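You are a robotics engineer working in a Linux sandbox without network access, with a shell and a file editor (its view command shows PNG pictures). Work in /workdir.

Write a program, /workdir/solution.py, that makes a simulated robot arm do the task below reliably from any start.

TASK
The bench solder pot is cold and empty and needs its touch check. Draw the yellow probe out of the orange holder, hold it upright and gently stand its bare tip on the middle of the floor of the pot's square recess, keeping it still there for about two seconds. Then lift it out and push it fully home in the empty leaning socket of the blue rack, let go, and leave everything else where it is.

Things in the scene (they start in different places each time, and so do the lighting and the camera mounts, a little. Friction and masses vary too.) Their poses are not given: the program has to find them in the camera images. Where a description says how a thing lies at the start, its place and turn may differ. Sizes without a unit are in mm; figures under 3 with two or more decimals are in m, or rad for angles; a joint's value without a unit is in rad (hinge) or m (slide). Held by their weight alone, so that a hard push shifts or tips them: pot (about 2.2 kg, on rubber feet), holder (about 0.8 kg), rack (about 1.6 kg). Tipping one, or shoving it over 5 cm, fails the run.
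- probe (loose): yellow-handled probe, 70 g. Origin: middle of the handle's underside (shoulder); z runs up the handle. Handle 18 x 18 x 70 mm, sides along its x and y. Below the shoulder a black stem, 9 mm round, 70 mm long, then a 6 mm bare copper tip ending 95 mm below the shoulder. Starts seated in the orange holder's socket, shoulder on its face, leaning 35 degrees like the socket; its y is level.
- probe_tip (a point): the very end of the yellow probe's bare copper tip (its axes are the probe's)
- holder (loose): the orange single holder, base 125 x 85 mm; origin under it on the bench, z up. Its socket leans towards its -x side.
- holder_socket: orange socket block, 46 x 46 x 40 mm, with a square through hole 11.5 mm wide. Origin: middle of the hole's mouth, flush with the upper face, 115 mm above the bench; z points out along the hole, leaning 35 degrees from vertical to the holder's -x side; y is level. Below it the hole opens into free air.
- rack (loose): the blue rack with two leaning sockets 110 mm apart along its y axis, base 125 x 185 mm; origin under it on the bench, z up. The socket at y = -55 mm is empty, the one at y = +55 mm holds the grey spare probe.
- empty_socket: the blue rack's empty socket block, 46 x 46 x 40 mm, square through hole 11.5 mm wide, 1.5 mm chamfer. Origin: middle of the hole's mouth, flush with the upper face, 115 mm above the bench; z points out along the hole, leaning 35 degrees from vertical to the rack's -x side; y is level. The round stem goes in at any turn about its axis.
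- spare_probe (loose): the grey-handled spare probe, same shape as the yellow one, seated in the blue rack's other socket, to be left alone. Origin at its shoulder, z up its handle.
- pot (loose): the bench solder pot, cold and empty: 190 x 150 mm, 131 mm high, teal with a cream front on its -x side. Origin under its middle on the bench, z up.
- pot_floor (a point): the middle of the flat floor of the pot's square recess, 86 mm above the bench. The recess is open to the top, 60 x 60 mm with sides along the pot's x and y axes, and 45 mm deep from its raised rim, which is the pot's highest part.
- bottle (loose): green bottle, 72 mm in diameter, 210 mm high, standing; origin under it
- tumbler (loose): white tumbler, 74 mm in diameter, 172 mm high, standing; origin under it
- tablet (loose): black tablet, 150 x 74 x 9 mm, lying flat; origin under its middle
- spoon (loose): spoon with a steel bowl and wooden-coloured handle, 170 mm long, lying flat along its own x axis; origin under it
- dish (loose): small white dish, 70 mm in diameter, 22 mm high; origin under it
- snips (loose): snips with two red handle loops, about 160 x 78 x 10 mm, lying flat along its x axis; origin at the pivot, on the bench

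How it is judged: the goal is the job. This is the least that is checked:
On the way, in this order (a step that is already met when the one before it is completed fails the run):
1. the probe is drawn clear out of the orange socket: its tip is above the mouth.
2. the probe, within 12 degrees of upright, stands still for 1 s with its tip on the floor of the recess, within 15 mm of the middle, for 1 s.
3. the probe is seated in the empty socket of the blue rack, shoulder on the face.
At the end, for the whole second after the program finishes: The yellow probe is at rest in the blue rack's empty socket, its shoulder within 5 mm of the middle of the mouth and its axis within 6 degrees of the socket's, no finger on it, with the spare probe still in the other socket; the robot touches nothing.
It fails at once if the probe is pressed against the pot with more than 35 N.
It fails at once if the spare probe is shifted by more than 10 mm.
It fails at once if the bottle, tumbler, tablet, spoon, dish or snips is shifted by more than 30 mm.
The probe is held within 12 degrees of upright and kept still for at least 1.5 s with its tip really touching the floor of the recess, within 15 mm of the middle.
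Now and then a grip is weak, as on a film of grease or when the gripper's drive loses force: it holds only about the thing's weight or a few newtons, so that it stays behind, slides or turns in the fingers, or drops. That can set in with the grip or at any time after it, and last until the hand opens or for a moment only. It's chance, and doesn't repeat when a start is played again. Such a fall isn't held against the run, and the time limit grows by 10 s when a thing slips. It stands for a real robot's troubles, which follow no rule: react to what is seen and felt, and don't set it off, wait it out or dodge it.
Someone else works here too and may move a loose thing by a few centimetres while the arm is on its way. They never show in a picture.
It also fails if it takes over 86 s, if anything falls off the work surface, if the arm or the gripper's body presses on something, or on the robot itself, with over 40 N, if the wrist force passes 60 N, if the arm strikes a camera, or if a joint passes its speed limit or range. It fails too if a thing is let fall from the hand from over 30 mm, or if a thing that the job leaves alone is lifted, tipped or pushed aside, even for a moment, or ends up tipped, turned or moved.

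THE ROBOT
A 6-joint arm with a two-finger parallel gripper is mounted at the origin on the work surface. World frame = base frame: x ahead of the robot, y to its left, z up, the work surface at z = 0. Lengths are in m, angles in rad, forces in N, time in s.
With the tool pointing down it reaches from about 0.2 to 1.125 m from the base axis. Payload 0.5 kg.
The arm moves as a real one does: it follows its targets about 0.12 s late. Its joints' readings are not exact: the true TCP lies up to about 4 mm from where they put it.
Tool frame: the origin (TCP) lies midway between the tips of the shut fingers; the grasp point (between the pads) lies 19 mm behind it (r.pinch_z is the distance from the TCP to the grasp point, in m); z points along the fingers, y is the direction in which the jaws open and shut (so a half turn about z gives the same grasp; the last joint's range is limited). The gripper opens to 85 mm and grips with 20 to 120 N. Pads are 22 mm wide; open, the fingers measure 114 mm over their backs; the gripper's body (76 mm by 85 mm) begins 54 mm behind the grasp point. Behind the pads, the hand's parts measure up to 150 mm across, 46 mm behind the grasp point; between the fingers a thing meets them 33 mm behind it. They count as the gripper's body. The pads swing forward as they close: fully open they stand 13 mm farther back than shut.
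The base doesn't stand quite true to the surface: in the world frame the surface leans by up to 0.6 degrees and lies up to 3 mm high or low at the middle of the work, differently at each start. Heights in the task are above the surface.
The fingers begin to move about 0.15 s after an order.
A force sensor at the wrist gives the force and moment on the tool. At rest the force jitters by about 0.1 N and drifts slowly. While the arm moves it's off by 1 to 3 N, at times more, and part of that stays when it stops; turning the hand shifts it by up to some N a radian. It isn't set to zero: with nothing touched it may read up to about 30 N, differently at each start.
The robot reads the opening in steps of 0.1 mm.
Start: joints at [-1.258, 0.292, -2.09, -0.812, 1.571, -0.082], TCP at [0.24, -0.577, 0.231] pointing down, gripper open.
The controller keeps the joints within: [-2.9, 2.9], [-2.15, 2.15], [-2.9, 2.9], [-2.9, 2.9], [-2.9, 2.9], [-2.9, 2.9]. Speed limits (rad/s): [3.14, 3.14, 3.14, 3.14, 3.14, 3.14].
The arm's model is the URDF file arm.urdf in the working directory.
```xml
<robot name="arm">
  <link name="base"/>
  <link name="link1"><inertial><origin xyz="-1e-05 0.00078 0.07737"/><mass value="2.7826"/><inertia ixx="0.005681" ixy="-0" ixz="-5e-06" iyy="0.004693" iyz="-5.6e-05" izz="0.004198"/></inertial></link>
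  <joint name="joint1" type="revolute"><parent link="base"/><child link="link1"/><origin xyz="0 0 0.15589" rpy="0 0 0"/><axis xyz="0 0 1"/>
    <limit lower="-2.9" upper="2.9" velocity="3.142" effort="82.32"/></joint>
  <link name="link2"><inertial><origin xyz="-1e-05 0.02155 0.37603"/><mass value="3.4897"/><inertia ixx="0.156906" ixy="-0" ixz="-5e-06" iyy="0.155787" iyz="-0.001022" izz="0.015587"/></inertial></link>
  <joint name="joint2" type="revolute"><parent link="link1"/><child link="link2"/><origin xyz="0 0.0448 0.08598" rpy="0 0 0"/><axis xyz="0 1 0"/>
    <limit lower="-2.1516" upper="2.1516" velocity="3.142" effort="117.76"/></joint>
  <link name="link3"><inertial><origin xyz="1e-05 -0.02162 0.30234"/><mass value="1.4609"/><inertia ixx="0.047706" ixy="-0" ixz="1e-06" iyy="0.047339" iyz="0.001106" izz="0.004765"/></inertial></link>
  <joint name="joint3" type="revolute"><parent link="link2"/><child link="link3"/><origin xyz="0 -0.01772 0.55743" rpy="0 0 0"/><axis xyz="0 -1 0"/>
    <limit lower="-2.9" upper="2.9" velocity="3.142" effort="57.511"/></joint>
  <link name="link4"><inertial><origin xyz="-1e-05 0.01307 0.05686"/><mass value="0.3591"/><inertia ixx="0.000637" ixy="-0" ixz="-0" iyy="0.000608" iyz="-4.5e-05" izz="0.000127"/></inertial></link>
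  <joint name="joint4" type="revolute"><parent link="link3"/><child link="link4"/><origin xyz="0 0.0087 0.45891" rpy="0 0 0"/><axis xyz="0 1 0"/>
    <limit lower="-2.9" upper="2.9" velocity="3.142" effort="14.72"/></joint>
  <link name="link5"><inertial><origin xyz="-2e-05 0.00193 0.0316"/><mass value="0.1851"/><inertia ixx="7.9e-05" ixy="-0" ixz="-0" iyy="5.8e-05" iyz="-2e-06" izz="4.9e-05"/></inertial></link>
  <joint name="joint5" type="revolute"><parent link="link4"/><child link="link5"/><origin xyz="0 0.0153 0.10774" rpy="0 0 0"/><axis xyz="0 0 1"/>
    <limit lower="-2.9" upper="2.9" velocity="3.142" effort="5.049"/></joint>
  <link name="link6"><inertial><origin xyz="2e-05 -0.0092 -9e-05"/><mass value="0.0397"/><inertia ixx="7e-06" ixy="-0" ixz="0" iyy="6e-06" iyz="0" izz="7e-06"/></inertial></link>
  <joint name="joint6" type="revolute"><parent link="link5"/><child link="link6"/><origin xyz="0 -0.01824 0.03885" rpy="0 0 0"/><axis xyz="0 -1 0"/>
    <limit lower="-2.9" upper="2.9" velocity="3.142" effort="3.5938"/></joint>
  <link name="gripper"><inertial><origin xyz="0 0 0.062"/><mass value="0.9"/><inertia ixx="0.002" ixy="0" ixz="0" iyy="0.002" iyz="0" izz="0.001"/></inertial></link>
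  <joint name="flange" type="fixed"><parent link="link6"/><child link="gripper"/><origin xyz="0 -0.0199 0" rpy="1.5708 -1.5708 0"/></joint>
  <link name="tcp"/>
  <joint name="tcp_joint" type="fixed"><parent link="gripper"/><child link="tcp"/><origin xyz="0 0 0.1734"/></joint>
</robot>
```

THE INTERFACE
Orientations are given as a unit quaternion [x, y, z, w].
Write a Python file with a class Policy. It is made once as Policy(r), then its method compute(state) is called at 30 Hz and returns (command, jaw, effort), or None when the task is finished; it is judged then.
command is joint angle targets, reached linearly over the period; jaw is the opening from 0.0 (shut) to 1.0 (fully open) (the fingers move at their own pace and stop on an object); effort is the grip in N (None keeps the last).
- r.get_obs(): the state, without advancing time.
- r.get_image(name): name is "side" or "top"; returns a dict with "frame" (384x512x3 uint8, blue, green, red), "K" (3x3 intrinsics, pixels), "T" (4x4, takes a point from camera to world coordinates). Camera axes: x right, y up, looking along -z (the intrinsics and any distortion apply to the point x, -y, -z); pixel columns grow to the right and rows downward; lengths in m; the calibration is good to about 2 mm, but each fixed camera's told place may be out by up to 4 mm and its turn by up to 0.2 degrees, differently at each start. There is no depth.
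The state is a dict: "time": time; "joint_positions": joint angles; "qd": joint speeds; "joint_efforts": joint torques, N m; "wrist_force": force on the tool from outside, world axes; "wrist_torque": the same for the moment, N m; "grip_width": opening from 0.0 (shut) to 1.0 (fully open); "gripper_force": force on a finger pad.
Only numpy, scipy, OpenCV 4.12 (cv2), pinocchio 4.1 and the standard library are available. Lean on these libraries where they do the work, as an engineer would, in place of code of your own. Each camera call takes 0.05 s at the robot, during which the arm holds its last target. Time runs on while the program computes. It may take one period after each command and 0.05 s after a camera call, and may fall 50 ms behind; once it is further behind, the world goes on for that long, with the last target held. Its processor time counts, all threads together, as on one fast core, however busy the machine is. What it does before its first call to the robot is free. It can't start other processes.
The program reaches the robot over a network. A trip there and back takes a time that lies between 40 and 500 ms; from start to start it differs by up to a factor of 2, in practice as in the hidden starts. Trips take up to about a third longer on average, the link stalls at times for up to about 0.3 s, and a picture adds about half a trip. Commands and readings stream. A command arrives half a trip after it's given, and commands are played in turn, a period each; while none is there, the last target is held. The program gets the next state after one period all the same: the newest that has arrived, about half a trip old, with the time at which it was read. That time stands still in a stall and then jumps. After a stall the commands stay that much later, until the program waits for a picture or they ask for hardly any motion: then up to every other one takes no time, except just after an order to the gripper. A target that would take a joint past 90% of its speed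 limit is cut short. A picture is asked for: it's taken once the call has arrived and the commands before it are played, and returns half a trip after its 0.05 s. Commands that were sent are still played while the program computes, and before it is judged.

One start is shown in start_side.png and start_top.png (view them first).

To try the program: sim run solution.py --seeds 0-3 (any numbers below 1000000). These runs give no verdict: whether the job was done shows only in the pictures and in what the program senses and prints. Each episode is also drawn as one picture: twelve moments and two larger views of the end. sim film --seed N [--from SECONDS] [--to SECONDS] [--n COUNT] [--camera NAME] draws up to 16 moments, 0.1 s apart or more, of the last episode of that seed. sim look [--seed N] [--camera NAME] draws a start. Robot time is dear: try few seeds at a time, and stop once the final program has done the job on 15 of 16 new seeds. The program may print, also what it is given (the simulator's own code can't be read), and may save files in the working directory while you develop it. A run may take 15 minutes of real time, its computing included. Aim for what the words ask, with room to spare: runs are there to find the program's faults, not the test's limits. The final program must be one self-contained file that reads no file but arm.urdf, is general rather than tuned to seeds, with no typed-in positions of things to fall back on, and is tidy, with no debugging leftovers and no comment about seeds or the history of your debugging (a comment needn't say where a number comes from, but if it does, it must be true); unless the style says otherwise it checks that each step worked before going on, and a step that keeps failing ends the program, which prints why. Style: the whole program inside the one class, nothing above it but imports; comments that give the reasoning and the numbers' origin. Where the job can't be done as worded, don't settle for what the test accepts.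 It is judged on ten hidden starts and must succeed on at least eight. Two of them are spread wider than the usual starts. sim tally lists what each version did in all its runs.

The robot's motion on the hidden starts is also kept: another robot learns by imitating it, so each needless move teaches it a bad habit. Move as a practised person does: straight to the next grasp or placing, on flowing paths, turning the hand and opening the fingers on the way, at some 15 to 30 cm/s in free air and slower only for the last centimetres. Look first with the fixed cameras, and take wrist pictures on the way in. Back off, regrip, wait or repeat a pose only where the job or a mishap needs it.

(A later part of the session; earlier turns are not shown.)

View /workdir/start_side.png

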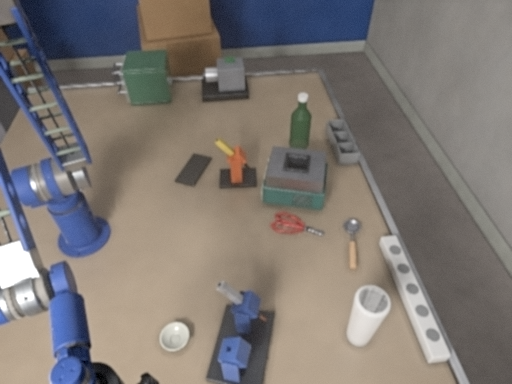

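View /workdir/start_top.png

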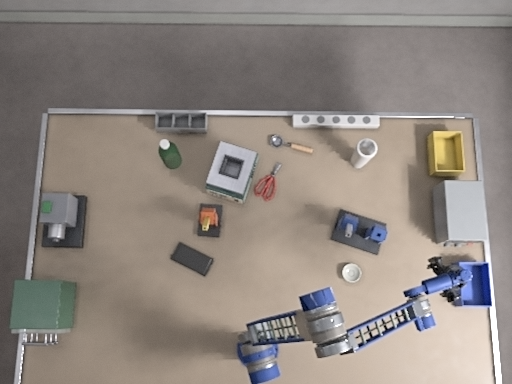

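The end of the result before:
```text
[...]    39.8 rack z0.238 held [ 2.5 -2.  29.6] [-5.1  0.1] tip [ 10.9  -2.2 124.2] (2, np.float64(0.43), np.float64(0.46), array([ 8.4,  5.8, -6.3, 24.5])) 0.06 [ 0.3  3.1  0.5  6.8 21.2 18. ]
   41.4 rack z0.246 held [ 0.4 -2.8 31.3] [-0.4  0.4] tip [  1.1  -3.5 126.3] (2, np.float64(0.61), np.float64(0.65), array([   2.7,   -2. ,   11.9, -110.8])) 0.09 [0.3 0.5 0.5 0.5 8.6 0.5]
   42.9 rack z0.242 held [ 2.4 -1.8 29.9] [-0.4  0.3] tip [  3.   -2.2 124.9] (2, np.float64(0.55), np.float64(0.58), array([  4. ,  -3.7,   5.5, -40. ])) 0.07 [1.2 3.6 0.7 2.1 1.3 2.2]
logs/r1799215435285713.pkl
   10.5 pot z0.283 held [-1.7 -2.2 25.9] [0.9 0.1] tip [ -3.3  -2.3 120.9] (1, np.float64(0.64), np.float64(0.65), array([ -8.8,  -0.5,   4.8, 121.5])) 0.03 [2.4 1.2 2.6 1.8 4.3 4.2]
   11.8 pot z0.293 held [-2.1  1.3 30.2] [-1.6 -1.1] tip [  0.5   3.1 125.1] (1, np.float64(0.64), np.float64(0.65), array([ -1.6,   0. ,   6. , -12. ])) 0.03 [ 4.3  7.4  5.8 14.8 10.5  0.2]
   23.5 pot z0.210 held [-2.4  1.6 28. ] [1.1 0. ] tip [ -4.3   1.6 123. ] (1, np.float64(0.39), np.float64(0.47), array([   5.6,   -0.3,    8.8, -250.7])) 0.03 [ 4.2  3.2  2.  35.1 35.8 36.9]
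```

View /workdir/pics/held0.png

View /workdir/pics/held1.png

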